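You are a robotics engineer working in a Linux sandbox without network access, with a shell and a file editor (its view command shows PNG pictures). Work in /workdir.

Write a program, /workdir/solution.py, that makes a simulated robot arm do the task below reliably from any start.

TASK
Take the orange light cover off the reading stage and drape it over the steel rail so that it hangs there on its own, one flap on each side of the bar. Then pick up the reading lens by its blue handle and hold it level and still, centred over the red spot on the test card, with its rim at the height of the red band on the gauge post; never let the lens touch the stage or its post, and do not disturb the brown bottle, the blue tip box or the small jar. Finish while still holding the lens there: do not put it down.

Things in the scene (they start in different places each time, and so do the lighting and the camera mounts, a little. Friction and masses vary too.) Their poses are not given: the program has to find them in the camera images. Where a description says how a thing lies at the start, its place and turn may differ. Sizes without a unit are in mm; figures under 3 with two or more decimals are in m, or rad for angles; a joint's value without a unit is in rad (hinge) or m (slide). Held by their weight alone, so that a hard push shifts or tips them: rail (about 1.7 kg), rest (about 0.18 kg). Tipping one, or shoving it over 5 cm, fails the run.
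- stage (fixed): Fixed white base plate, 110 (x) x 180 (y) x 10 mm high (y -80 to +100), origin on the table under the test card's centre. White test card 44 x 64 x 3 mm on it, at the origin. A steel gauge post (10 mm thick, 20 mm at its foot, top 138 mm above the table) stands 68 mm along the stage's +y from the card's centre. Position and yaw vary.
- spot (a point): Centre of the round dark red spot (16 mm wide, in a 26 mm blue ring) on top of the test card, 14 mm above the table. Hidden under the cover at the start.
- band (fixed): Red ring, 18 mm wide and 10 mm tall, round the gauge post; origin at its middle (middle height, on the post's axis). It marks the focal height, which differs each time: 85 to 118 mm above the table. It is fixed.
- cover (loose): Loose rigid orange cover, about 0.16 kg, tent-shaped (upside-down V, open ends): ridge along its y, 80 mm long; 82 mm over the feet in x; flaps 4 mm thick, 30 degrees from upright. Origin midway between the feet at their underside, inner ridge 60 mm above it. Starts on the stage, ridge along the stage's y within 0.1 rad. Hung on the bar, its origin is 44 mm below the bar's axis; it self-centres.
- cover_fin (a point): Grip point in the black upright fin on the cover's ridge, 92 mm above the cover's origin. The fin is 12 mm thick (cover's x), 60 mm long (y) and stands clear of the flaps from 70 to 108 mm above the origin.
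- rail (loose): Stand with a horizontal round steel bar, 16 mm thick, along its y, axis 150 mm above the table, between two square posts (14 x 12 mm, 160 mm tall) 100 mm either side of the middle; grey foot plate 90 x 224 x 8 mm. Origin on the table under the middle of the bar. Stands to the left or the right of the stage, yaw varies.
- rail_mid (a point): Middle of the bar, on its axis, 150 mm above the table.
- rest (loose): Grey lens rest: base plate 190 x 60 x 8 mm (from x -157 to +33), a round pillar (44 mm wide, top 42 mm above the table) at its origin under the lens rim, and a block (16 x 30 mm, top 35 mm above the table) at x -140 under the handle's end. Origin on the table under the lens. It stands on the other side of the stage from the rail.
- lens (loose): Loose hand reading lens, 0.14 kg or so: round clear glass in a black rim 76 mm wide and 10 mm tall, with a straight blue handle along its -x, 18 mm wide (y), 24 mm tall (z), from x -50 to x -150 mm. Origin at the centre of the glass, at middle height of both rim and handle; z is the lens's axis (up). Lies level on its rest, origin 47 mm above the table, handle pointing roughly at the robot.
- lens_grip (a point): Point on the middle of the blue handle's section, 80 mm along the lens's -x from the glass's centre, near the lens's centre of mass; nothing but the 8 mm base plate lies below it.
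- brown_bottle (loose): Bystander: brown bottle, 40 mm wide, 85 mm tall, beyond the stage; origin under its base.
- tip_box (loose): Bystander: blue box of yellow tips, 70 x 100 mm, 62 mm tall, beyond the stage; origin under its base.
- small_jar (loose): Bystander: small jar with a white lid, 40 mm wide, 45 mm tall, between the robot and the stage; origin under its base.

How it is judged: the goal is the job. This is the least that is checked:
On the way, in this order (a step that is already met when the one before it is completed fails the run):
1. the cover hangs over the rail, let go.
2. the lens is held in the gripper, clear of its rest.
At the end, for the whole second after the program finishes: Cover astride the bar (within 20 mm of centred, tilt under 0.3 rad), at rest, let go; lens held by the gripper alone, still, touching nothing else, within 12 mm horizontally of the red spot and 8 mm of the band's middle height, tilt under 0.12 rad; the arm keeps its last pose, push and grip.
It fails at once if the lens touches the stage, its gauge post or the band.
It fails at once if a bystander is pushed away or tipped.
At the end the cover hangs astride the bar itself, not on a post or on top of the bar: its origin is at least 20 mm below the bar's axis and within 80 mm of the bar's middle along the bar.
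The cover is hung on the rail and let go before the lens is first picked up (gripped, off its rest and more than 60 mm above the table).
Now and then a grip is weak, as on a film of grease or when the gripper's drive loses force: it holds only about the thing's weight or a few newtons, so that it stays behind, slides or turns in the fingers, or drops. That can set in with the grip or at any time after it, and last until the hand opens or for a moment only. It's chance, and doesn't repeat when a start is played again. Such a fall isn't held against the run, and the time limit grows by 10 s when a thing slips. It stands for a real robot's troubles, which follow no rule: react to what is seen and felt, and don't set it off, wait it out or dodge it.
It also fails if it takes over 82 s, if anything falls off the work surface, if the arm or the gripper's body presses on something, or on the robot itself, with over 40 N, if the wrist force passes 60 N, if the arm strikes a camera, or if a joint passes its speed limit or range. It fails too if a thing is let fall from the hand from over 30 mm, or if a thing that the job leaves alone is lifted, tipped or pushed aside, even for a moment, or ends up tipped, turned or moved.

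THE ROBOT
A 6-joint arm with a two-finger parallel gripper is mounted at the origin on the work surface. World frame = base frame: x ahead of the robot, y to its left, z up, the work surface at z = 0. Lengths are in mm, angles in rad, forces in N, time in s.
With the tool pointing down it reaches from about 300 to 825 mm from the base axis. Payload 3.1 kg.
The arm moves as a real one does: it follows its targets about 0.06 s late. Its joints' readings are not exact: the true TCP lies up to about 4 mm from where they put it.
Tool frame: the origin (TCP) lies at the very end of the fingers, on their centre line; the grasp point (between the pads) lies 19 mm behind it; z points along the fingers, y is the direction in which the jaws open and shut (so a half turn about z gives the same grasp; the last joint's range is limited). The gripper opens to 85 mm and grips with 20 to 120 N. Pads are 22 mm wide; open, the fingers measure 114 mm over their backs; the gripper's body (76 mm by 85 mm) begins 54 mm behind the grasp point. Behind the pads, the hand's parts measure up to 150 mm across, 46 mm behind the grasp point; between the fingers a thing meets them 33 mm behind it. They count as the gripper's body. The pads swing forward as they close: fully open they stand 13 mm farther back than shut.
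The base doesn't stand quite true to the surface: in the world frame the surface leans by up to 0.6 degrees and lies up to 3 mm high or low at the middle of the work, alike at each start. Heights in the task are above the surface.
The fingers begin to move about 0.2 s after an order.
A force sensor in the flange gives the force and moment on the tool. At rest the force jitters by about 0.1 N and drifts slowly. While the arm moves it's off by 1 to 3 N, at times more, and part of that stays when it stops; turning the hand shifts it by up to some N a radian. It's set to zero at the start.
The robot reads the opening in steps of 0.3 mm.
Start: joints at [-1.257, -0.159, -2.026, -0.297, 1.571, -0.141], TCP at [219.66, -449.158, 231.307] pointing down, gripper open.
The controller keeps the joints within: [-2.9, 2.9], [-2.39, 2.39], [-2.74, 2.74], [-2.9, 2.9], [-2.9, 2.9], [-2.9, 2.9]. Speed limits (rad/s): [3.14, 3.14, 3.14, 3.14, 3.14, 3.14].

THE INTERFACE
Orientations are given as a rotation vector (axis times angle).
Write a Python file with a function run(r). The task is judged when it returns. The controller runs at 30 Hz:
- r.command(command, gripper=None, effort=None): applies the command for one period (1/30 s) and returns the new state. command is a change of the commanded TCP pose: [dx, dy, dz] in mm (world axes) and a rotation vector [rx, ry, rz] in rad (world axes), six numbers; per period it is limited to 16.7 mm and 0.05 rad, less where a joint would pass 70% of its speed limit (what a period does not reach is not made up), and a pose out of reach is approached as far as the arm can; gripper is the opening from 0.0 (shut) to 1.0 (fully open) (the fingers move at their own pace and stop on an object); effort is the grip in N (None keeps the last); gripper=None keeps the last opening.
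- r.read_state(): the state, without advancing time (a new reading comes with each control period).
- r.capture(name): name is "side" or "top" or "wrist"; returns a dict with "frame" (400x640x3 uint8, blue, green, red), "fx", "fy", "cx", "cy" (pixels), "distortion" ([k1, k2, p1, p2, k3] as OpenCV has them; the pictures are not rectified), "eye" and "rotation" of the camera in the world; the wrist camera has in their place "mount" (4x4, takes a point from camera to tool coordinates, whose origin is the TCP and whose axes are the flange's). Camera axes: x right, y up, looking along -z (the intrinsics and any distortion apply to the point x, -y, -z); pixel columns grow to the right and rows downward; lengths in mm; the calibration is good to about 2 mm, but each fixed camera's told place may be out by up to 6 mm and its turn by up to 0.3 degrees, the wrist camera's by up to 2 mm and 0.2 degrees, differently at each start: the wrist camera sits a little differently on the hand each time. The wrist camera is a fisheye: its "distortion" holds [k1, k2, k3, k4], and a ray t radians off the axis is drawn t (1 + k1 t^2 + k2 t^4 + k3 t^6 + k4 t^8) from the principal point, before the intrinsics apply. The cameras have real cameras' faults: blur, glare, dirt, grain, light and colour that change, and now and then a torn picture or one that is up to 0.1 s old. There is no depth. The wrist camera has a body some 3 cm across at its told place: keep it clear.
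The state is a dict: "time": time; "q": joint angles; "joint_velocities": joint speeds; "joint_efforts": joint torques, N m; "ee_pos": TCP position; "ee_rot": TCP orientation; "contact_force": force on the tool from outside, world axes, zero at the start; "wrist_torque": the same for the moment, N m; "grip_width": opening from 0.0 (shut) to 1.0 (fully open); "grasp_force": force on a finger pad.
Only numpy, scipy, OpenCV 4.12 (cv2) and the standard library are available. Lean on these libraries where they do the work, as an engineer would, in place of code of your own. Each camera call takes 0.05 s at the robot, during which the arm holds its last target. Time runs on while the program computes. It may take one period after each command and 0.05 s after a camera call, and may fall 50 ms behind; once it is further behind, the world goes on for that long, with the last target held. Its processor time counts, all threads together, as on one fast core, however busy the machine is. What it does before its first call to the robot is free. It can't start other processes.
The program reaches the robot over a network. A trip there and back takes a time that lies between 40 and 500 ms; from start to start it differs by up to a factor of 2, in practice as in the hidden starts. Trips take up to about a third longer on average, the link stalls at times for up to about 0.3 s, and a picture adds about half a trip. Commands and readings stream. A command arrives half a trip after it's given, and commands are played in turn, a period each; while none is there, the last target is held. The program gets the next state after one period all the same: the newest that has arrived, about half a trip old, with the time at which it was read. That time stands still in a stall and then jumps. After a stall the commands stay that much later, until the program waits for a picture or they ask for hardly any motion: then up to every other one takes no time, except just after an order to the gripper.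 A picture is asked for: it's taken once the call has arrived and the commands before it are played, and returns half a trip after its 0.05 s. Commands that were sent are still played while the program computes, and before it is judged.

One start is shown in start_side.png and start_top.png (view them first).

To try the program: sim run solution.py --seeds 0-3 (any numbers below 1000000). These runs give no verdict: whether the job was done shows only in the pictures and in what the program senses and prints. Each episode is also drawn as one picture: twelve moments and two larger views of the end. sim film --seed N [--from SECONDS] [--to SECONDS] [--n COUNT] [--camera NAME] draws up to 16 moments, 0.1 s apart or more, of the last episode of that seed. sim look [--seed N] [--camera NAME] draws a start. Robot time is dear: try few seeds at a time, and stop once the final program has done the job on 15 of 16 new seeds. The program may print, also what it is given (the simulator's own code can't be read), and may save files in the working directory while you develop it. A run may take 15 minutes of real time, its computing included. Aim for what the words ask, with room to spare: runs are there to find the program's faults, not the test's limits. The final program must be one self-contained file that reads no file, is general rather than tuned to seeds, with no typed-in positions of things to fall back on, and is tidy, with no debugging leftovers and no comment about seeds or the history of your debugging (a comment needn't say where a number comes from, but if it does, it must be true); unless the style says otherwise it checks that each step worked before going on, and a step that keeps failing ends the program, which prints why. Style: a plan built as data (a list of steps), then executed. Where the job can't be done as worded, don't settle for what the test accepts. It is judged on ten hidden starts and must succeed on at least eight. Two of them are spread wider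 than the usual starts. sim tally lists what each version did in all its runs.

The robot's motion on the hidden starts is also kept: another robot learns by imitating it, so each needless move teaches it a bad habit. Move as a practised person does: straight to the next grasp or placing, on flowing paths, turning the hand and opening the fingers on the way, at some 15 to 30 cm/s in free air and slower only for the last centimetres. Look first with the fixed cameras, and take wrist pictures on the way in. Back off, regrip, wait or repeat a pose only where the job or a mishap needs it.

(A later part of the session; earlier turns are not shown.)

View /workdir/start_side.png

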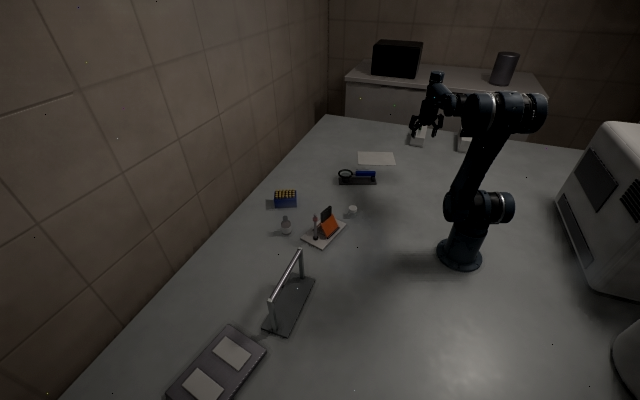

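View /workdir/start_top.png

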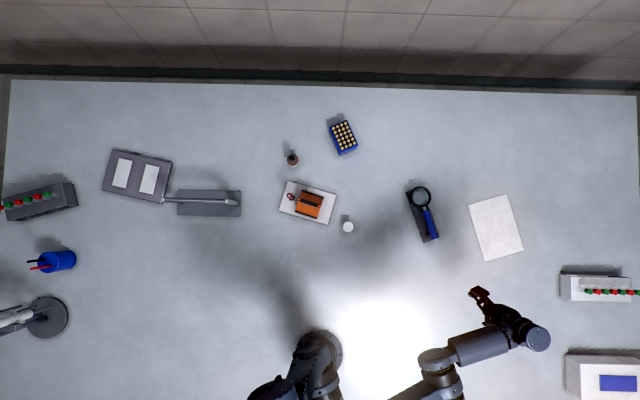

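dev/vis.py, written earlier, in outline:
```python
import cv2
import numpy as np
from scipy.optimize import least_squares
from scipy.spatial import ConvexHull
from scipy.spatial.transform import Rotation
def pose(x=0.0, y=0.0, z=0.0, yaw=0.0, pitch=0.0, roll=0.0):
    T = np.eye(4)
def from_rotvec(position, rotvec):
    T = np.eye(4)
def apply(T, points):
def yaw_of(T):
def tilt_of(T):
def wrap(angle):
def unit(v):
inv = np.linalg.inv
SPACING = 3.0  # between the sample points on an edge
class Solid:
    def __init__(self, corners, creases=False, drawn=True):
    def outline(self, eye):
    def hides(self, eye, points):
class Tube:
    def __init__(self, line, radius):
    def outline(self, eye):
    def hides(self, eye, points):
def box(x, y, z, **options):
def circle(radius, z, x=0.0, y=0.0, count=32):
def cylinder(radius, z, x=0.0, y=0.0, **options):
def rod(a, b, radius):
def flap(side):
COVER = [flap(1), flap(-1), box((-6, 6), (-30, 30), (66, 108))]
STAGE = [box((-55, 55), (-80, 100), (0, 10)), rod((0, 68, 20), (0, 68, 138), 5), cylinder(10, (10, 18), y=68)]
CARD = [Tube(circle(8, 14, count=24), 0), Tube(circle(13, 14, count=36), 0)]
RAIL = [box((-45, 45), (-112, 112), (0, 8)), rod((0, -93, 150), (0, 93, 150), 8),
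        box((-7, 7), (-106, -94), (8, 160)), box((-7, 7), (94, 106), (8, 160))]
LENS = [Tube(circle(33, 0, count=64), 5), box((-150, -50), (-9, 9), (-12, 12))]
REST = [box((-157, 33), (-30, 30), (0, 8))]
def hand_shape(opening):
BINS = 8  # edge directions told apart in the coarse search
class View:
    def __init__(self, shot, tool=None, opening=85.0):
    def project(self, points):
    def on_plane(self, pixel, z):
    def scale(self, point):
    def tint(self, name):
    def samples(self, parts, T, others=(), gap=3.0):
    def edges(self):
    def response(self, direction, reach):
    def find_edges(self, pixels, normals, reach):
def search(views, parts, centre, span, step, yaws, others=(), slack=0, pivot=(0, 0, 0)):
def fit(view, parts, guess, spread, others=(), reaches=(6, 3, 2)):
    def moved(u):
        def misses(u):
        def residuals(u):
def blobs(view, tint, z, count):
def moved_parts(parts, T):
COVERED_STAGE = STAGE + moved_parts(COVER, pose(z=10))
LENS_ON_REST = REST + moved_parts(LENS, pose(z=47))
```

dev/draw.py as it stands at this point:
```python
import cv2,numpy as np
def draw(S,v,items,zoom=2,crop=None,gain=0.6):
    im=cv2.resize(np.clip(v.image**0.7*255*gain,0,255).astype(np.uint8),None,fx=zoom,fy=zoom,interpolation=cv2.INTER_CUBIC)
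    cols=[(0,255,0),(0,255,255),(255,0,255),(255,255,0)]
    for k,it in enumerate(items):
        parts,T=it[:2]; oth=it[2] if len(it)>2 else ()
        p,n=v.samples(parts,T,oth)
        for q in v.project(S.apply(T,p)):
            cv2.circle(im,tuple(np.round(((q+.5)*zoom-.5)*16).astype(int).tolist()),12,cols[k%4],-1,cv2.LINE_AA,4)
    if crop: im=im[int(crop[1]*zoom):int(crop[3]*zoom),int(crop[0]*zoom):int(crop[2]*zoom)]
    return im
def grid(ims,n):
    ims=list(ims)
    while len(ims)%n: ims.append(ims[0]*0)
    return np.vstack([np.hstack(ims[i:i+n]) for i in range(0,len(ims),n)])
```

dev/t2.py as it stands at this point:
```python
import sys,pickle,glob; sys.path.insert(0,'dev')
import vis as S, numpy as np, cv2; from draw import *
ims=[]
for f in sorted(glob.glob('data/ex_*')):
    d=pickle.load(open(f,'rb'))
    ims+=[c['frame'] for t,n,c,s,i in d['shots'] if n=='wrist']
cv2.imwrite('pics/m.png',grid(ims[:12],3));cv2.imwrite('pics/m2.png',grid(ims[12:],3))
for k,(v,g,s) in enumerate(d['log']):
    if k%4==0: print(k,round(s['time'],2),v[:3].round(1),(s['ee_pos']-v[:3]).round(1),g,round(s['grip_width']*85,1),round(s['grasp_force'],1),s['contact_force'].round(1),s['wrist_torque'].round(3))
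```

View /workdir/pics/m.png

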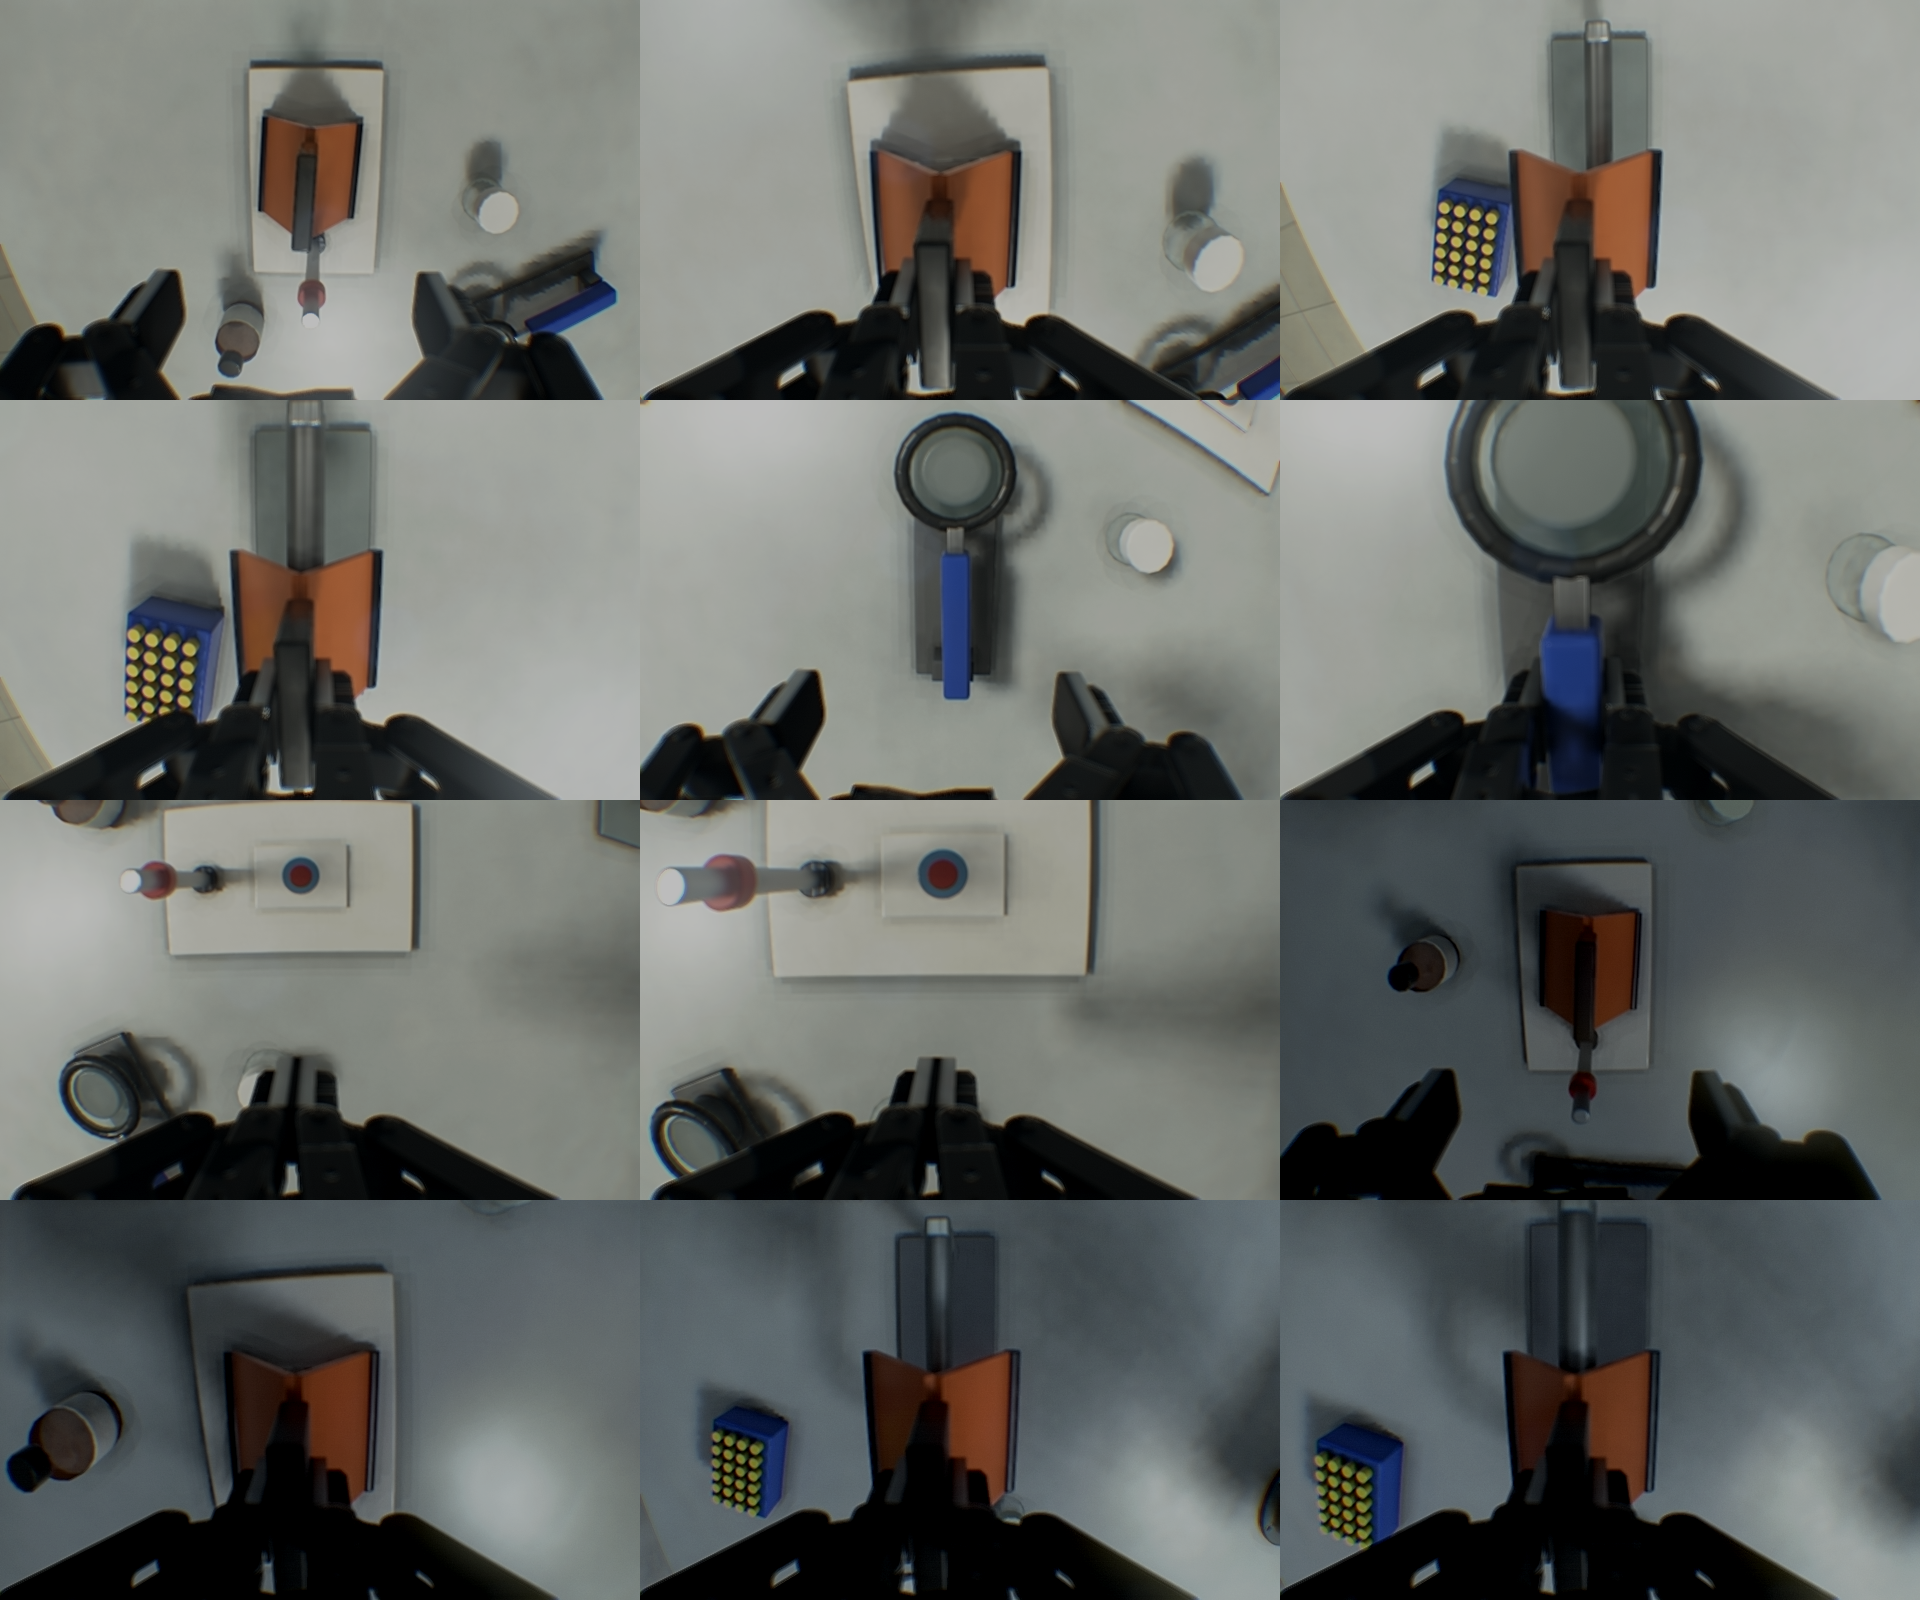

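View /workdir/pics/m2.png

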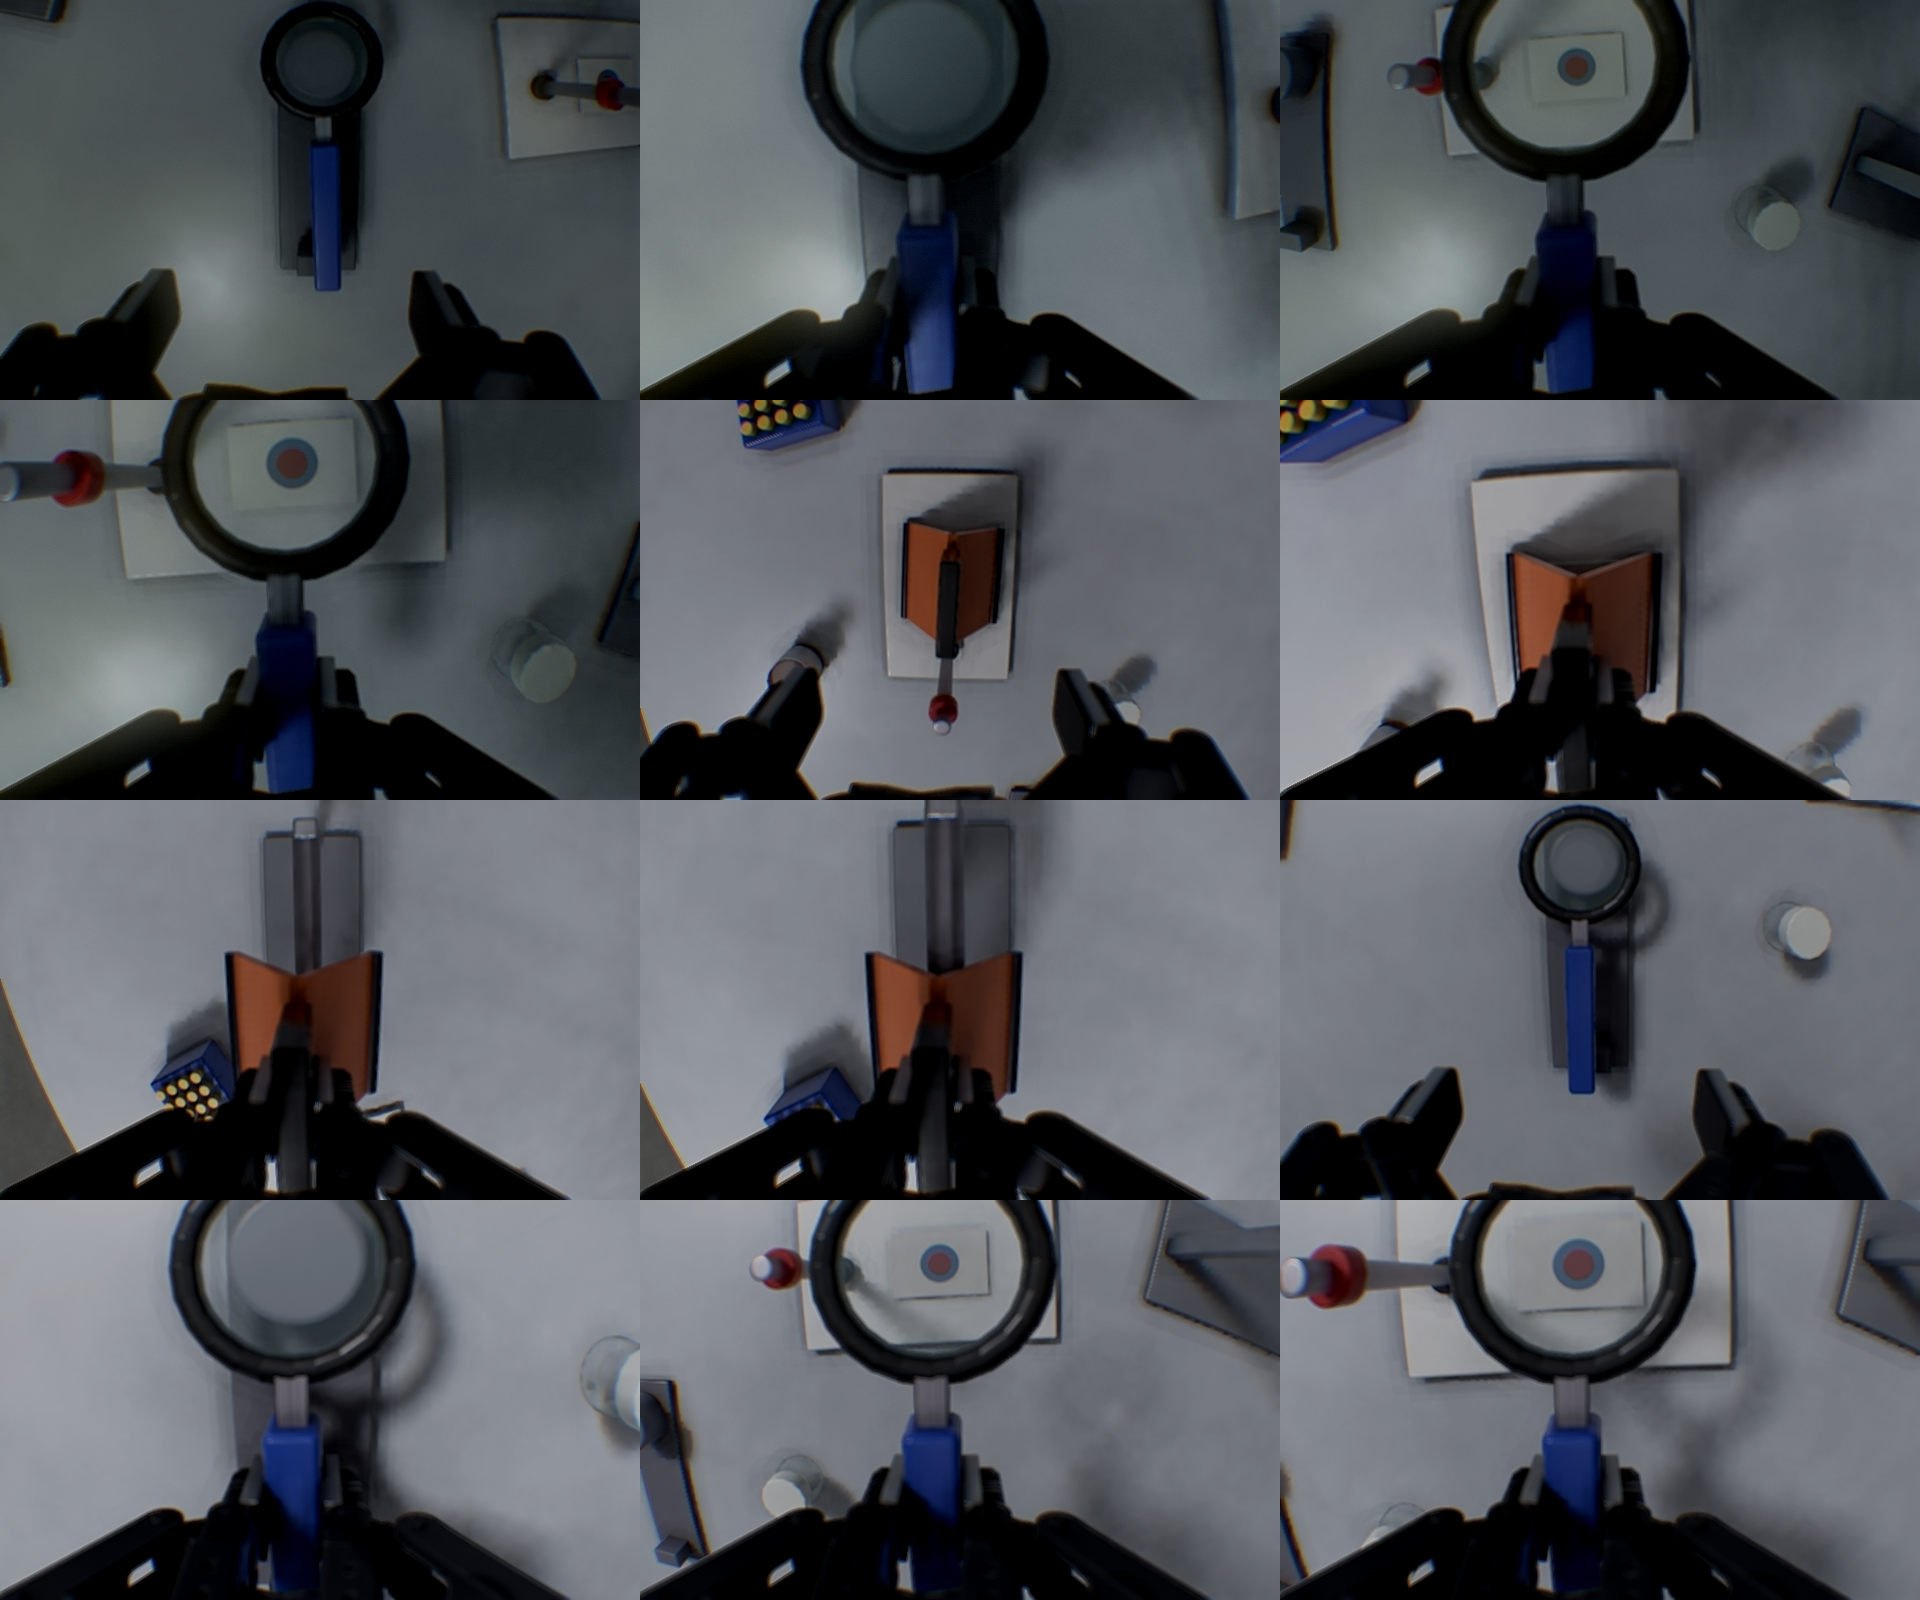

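```bash
cd /workdir; cat > dev/t2.py <<'E'
import sys,pickle,glob; sys.path.insert(0,'dev')
import vis as S, numpy as np, cv2; from draw import *
from scipy.spatial.transform import Rotation
np.set_printoptions(suppress=True,linewidth=200)
d=pickle.load(open('data/ex_426731.pkl','rb'))
i0=[i for t,n,c,s,i in d['shots'] if t=='lensheld'][0]
for k,(v,g,s) in list(enumerate(d['log']))[i0-16:i0+40:2]:
    print(k,round(s['time'],2),s['ee_pos'].round(1),g,round(s['grip_width']*85,1),round(s['grasp_force'],1),s['contact_force'].round(1),s['wrist_torque'].round(3))
FLIP=np.diag([1.,-1,-1,1])
def vec(T): return np.r_[T[:3,3],Rotation.from_matrix(T[:3,:3]).as_euler('ZYX')].round(3)
ims=[]
for f in sorted(glob.glob('data/ex_*')):
  d=pickle.load(open(f,'rb'))
  V={t:S.View(c,S.from_rotvec(s['ee_pos'],s['ee_rot']),85*s['grip_width']) for t,n,c,s,i in d['shots'] if n=='wrist'}
  print(f,vec(d['stage']),vec(d['cover']),vec(d['rest']))
  v=V['cover']; ims.append(draw(S,v,[(S.STAGE,d['stage'],[(S.COVER,d['cover'])]),(S.COVER,d['cover'])],3,(330,100,510,400)))
  v=V['lens']; ims.append(draw(S,v,[(S.LENS_ON_REST,d['rest'])],3,(330,60,510,360)))
  v=V['final']; H=v.tool@FLIP
  L,su=S.fit(v,S.LENS,H@S.pose(80,0,21),(5,2,5,.02,.1,.02),reaches=(16,8,3,2)); print('lens',vec(S.inv(H)@L),su)
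  T,su=S.fit(v,S.STAGE+S.CARD,d['stage'],(5,5,4,.005,.005,.03),[(S.LENS,L)],reaches=(12,6,3,2)); print('stage',vec(T),su)
  if '455' in f: cv2.imwrite('pics/m2.png',draw(S,v,[(S.LENS,L),(S.STAGE+S.CARD,T,[(S.LENS,L)])],3,(60,40,620,460)))
cv2.imwrite('pics/m.png',grid(ims[0::2]+ims[1::2],3))
E
python3 dev/t2.py
```

View /workdir/pics/m.png

View /workdir/pics/m2.png

```text
413 15.47 [375.9 253.6  22.1] 0.0 40.2 0.0 [-0.2  1.6  0.8] [-0.029  0.003 -0.005]
415 15.53 [375.9 253.6  22. ] 0.0 31.7 0.0 [-0.3  1.8  0.8] [-0.025  0.007  0.006]
417 15.59 [375.8 253.6  22. ] 0.0 21.8 1.6 [0.9 1.2 1.1] [ 0.232 -0.113  0.02 ]
419 15.66 [376.1 253.6  22.3] 0.0 17.0 80.6 [-2.2  0.9  7.8] [-0.153  0.412  0.001]
421 15.73 [376.1 253.6  22.3] 0.0 17.0 79.9 [-0.6  0.9  3.2] [-0.069  0.15  -0.001]
423 15.79 [376.1 253.6  22.3] 0.0 17.0 79.9 [-0.6  1.   3. ] [-0.049  0.077 -0.01 ]
425 15.87 [376.1 253.6  22.3] 0.0 17.0 79.7 [-0.6  2.1  2.5] [-0.     0.026  0.053]
427 15.93 [376.  253.5  22.1] 0.0 17.7 9.6 [-0.   2.1  0.5] [ 0.011 -0.086 -0.011]
429 16.12 [376.  253.5  22.1] None 17.7 5.9 [-0.1  2.1  0.2] [ 0.016 -0.053 -0.007]
431 16.19 [375.9 253.5  22.1] None 17.7 5.8 [0.4 2.4 0.8] [ 0.055 -0.078 -0.011]
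433 16.26 [375.7 253.5  21.9] None 17.7 5.8 [ 0.1  1.9 -0.2] [ 0.094 -0.019 -0.01 ]
435 16.32 [374.6 252.7  22.3] None 17.7 5.7 [ 0.3  1.8 -1.3] [ 0.027 -0.013 -0.021]
437 16.39 [373.5 252.2  26.7] None 17.7 4.8 [ 0.3  0.9 -1.7] [ 0.104 -0.019 -0.002]
439 16.46 [371.7 251.4  34.5] None 17.7 3.7 [-0.4  0.8 -1.8] [0.058 0.007 0.011]
441 16.52 [370.8 251.   46. ] None 17.7 4.2 [ 0.  -0.5 -1.8] [ 0.035  0.02  -0.006]
443 16.59 [371.4 251.2  60.4] None 14.3 0.0 [ 0.7 -0.2 -0.1] [-0.031 -0.034 -0.003]
445 16.66 [371.8 251.4  75.1] None 3.4 0.0 [ 0.4  1.2 -1.1] [-0.011 -0.002 -0.005]
447 16.73 [371.9 251.4  89.5] None 0.0 0.0 [-1.8 -0.1 -1. ] [ 0.005  0.    -0.002]
449 16.78 [372.1 251.5 102. ] None 0.0 0.0 [-1.7  0.4 -1. ] [ 0.008 -0.001 -0.005]
451 16.79 [372.1 251.5 103.8] None 0.0 0.0 [-0.7  0.5 -0.9] [ 0.006 -0.01   0.008]
453 16.79 [372.1 251.5 103.8] None 0.0 0.0 [-0.7  0.5 -0.9] [ 0.006 -0.01   0.008]
455 16.99 [373.  251.3 124.6] None 0.0 0.0 [ 0.8  1.6 -2.1] [ 0.053 -0.013 -0.002]
457 17.06 [372.8 248.9 129.1] None 0.0 0.0 [-0.6  3.  -1.6] [ 0.029  0.079 -0.008]
459 17.12 [378.5 244.9 140.3] None 0.0 0.0 [-1.7  3.3 -0.3] [ 0.079 -0.002 -0.006]
461 17.19 [385.2 236.4 146.6] None 0.0 0.0 [-1.7  1.6  0.6] [0.048 0.032 0.004]
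463 17.26 [393.2 224.5 148.8] None 0.0 0.0 [-0.   3.1 -0.3] [ 0.053 -0.011 -0.008]
465 17.32 [402.3 211.3 150.9] None 0.0 0.0 [-0.5  3.   0.8] [-0.009  0.023 -0.017]
467 17.39 [412.1 197.7 152.5] None 0.0 0.0 [0.2 2.5 0.1] [-0.007 -0.009  0.007]
data/ex_426731.pkl [571.289  65.076   1.78   -0.258   0.001   0.   ] [574.777  64.203  11.432  -0.319   0.001   0.   ] [454.952 265.131  -5.932   0.119  -0.      0.   ]
lens [82.431  0.036 20.416 -0.    -0.011  0.   ] 0.02932667
stage [568.194  63.947  -5.938  -0.257   0.001   0.   ] 0.8078394
data/ex_428911.pkl [514.124 105.242  -3.555   0.205   0.001  -0.   ] [514.133 105.252   6.267   0.205   0.001  -0.   ] [483.993 343.126  -1.447   0.108  -0.      0.001]
lens [79.402  2.425 16.471  0.011  0.002  0.002] 0.81489605
stage [515.02  108.742  -5.352   0.257   0.001   0.001] 0.81797725
data/ex_455664.pkl [561.908  25.896  -4.661  -0.001   0.002  -0.001] [561.883  25.93    5.168  -0.004   0.002  -0.001] [451.767 294.975   0.259  -0.062  -0.      0.   ]
lens [78.035  0.162 15.264  0.004 -0.021  0.002] 0.8095247
stage [563.953  25.658  -5.432   0.037   0.003   0.002] 0.8546647
```

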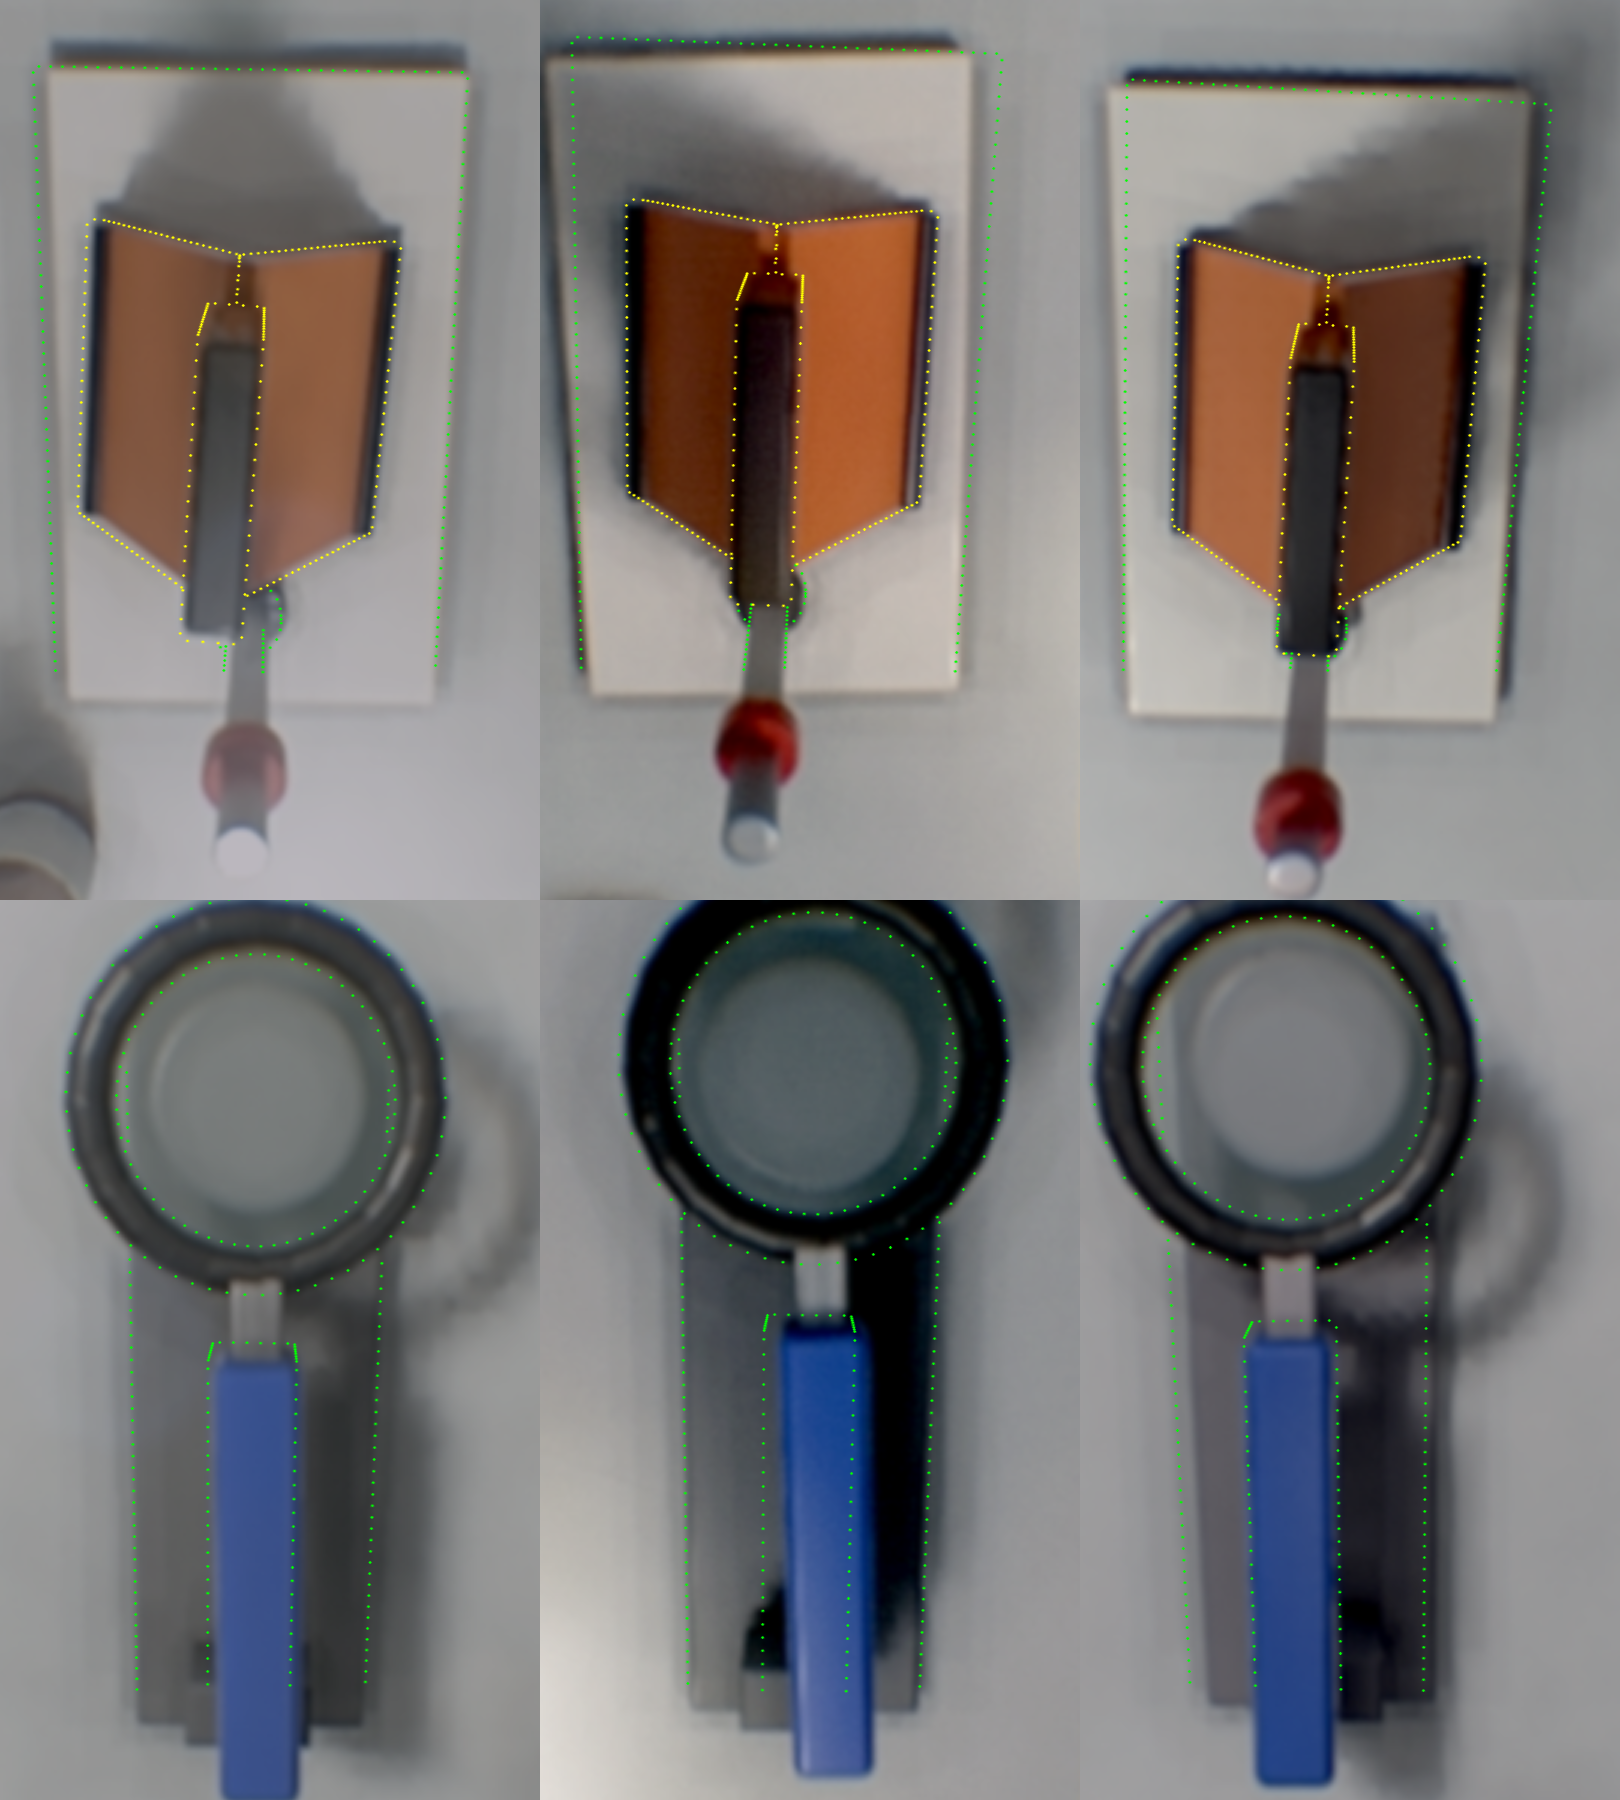

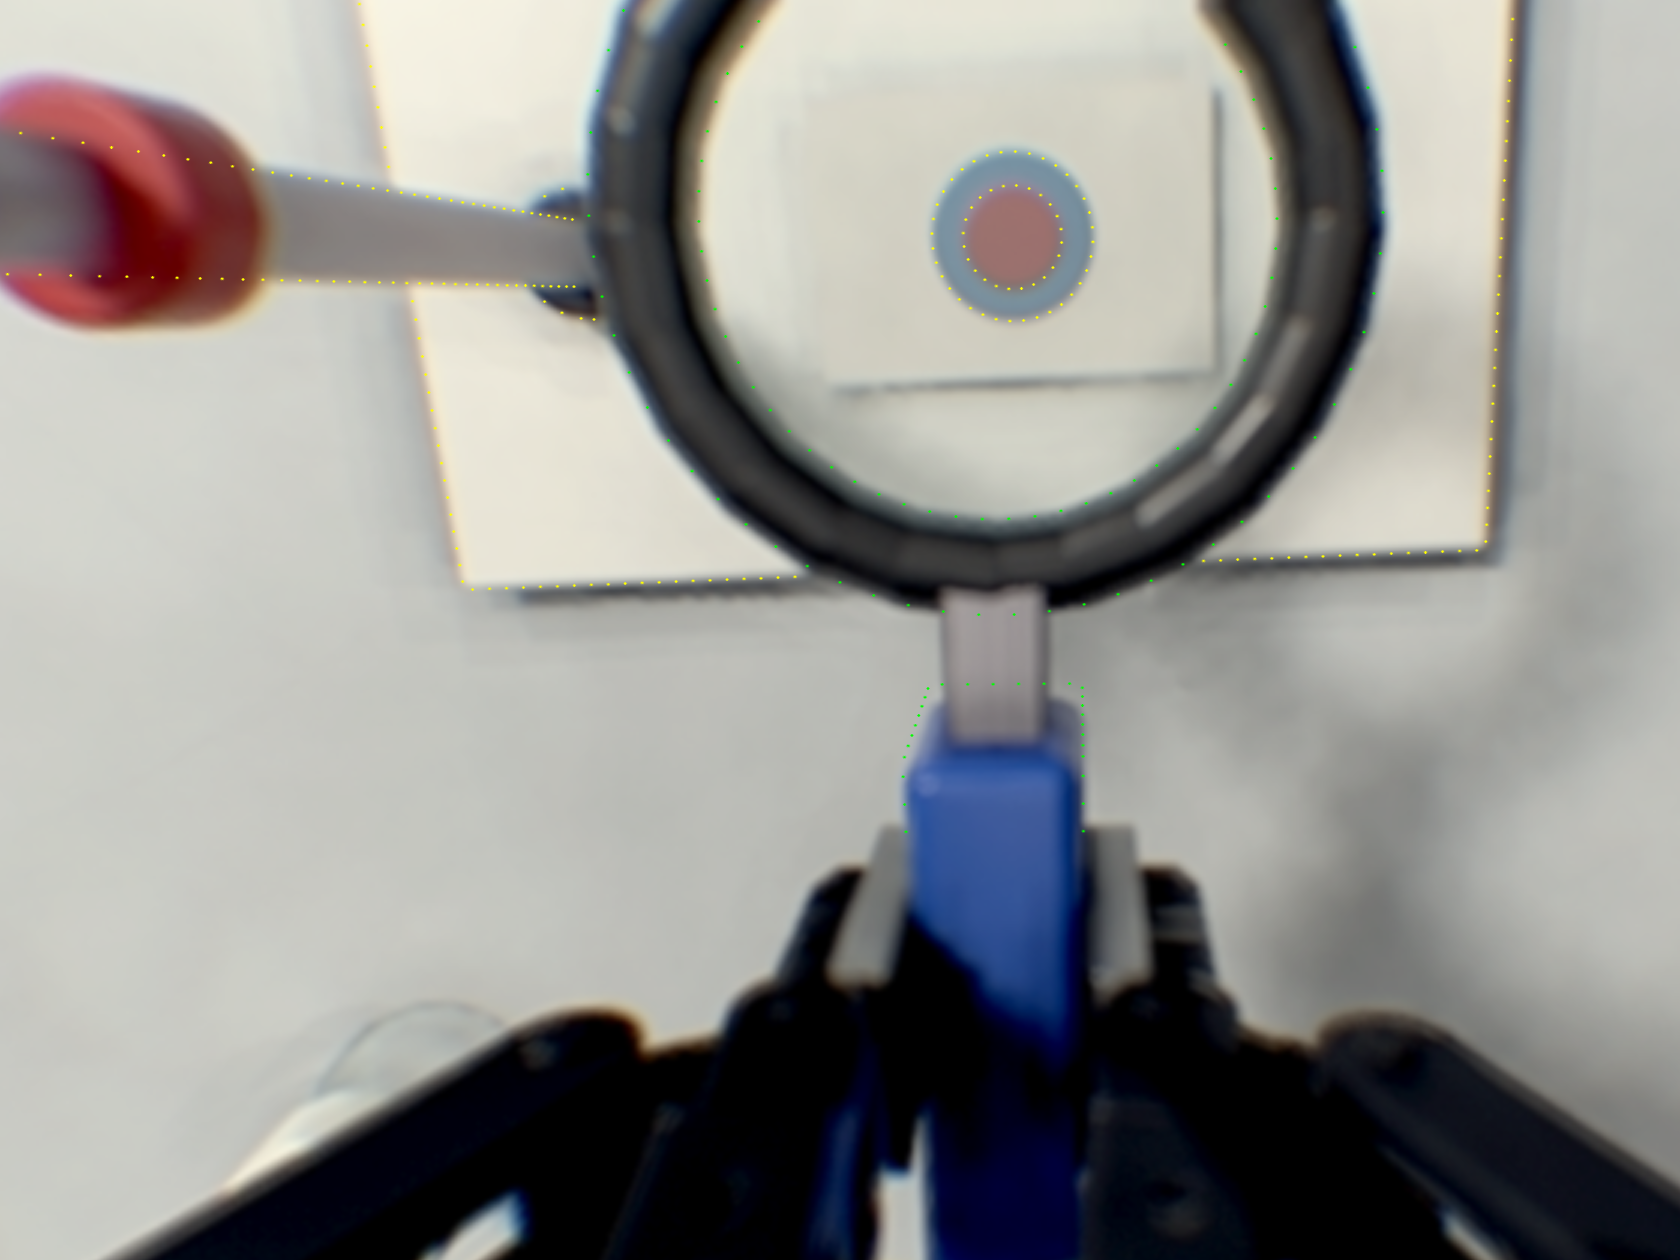

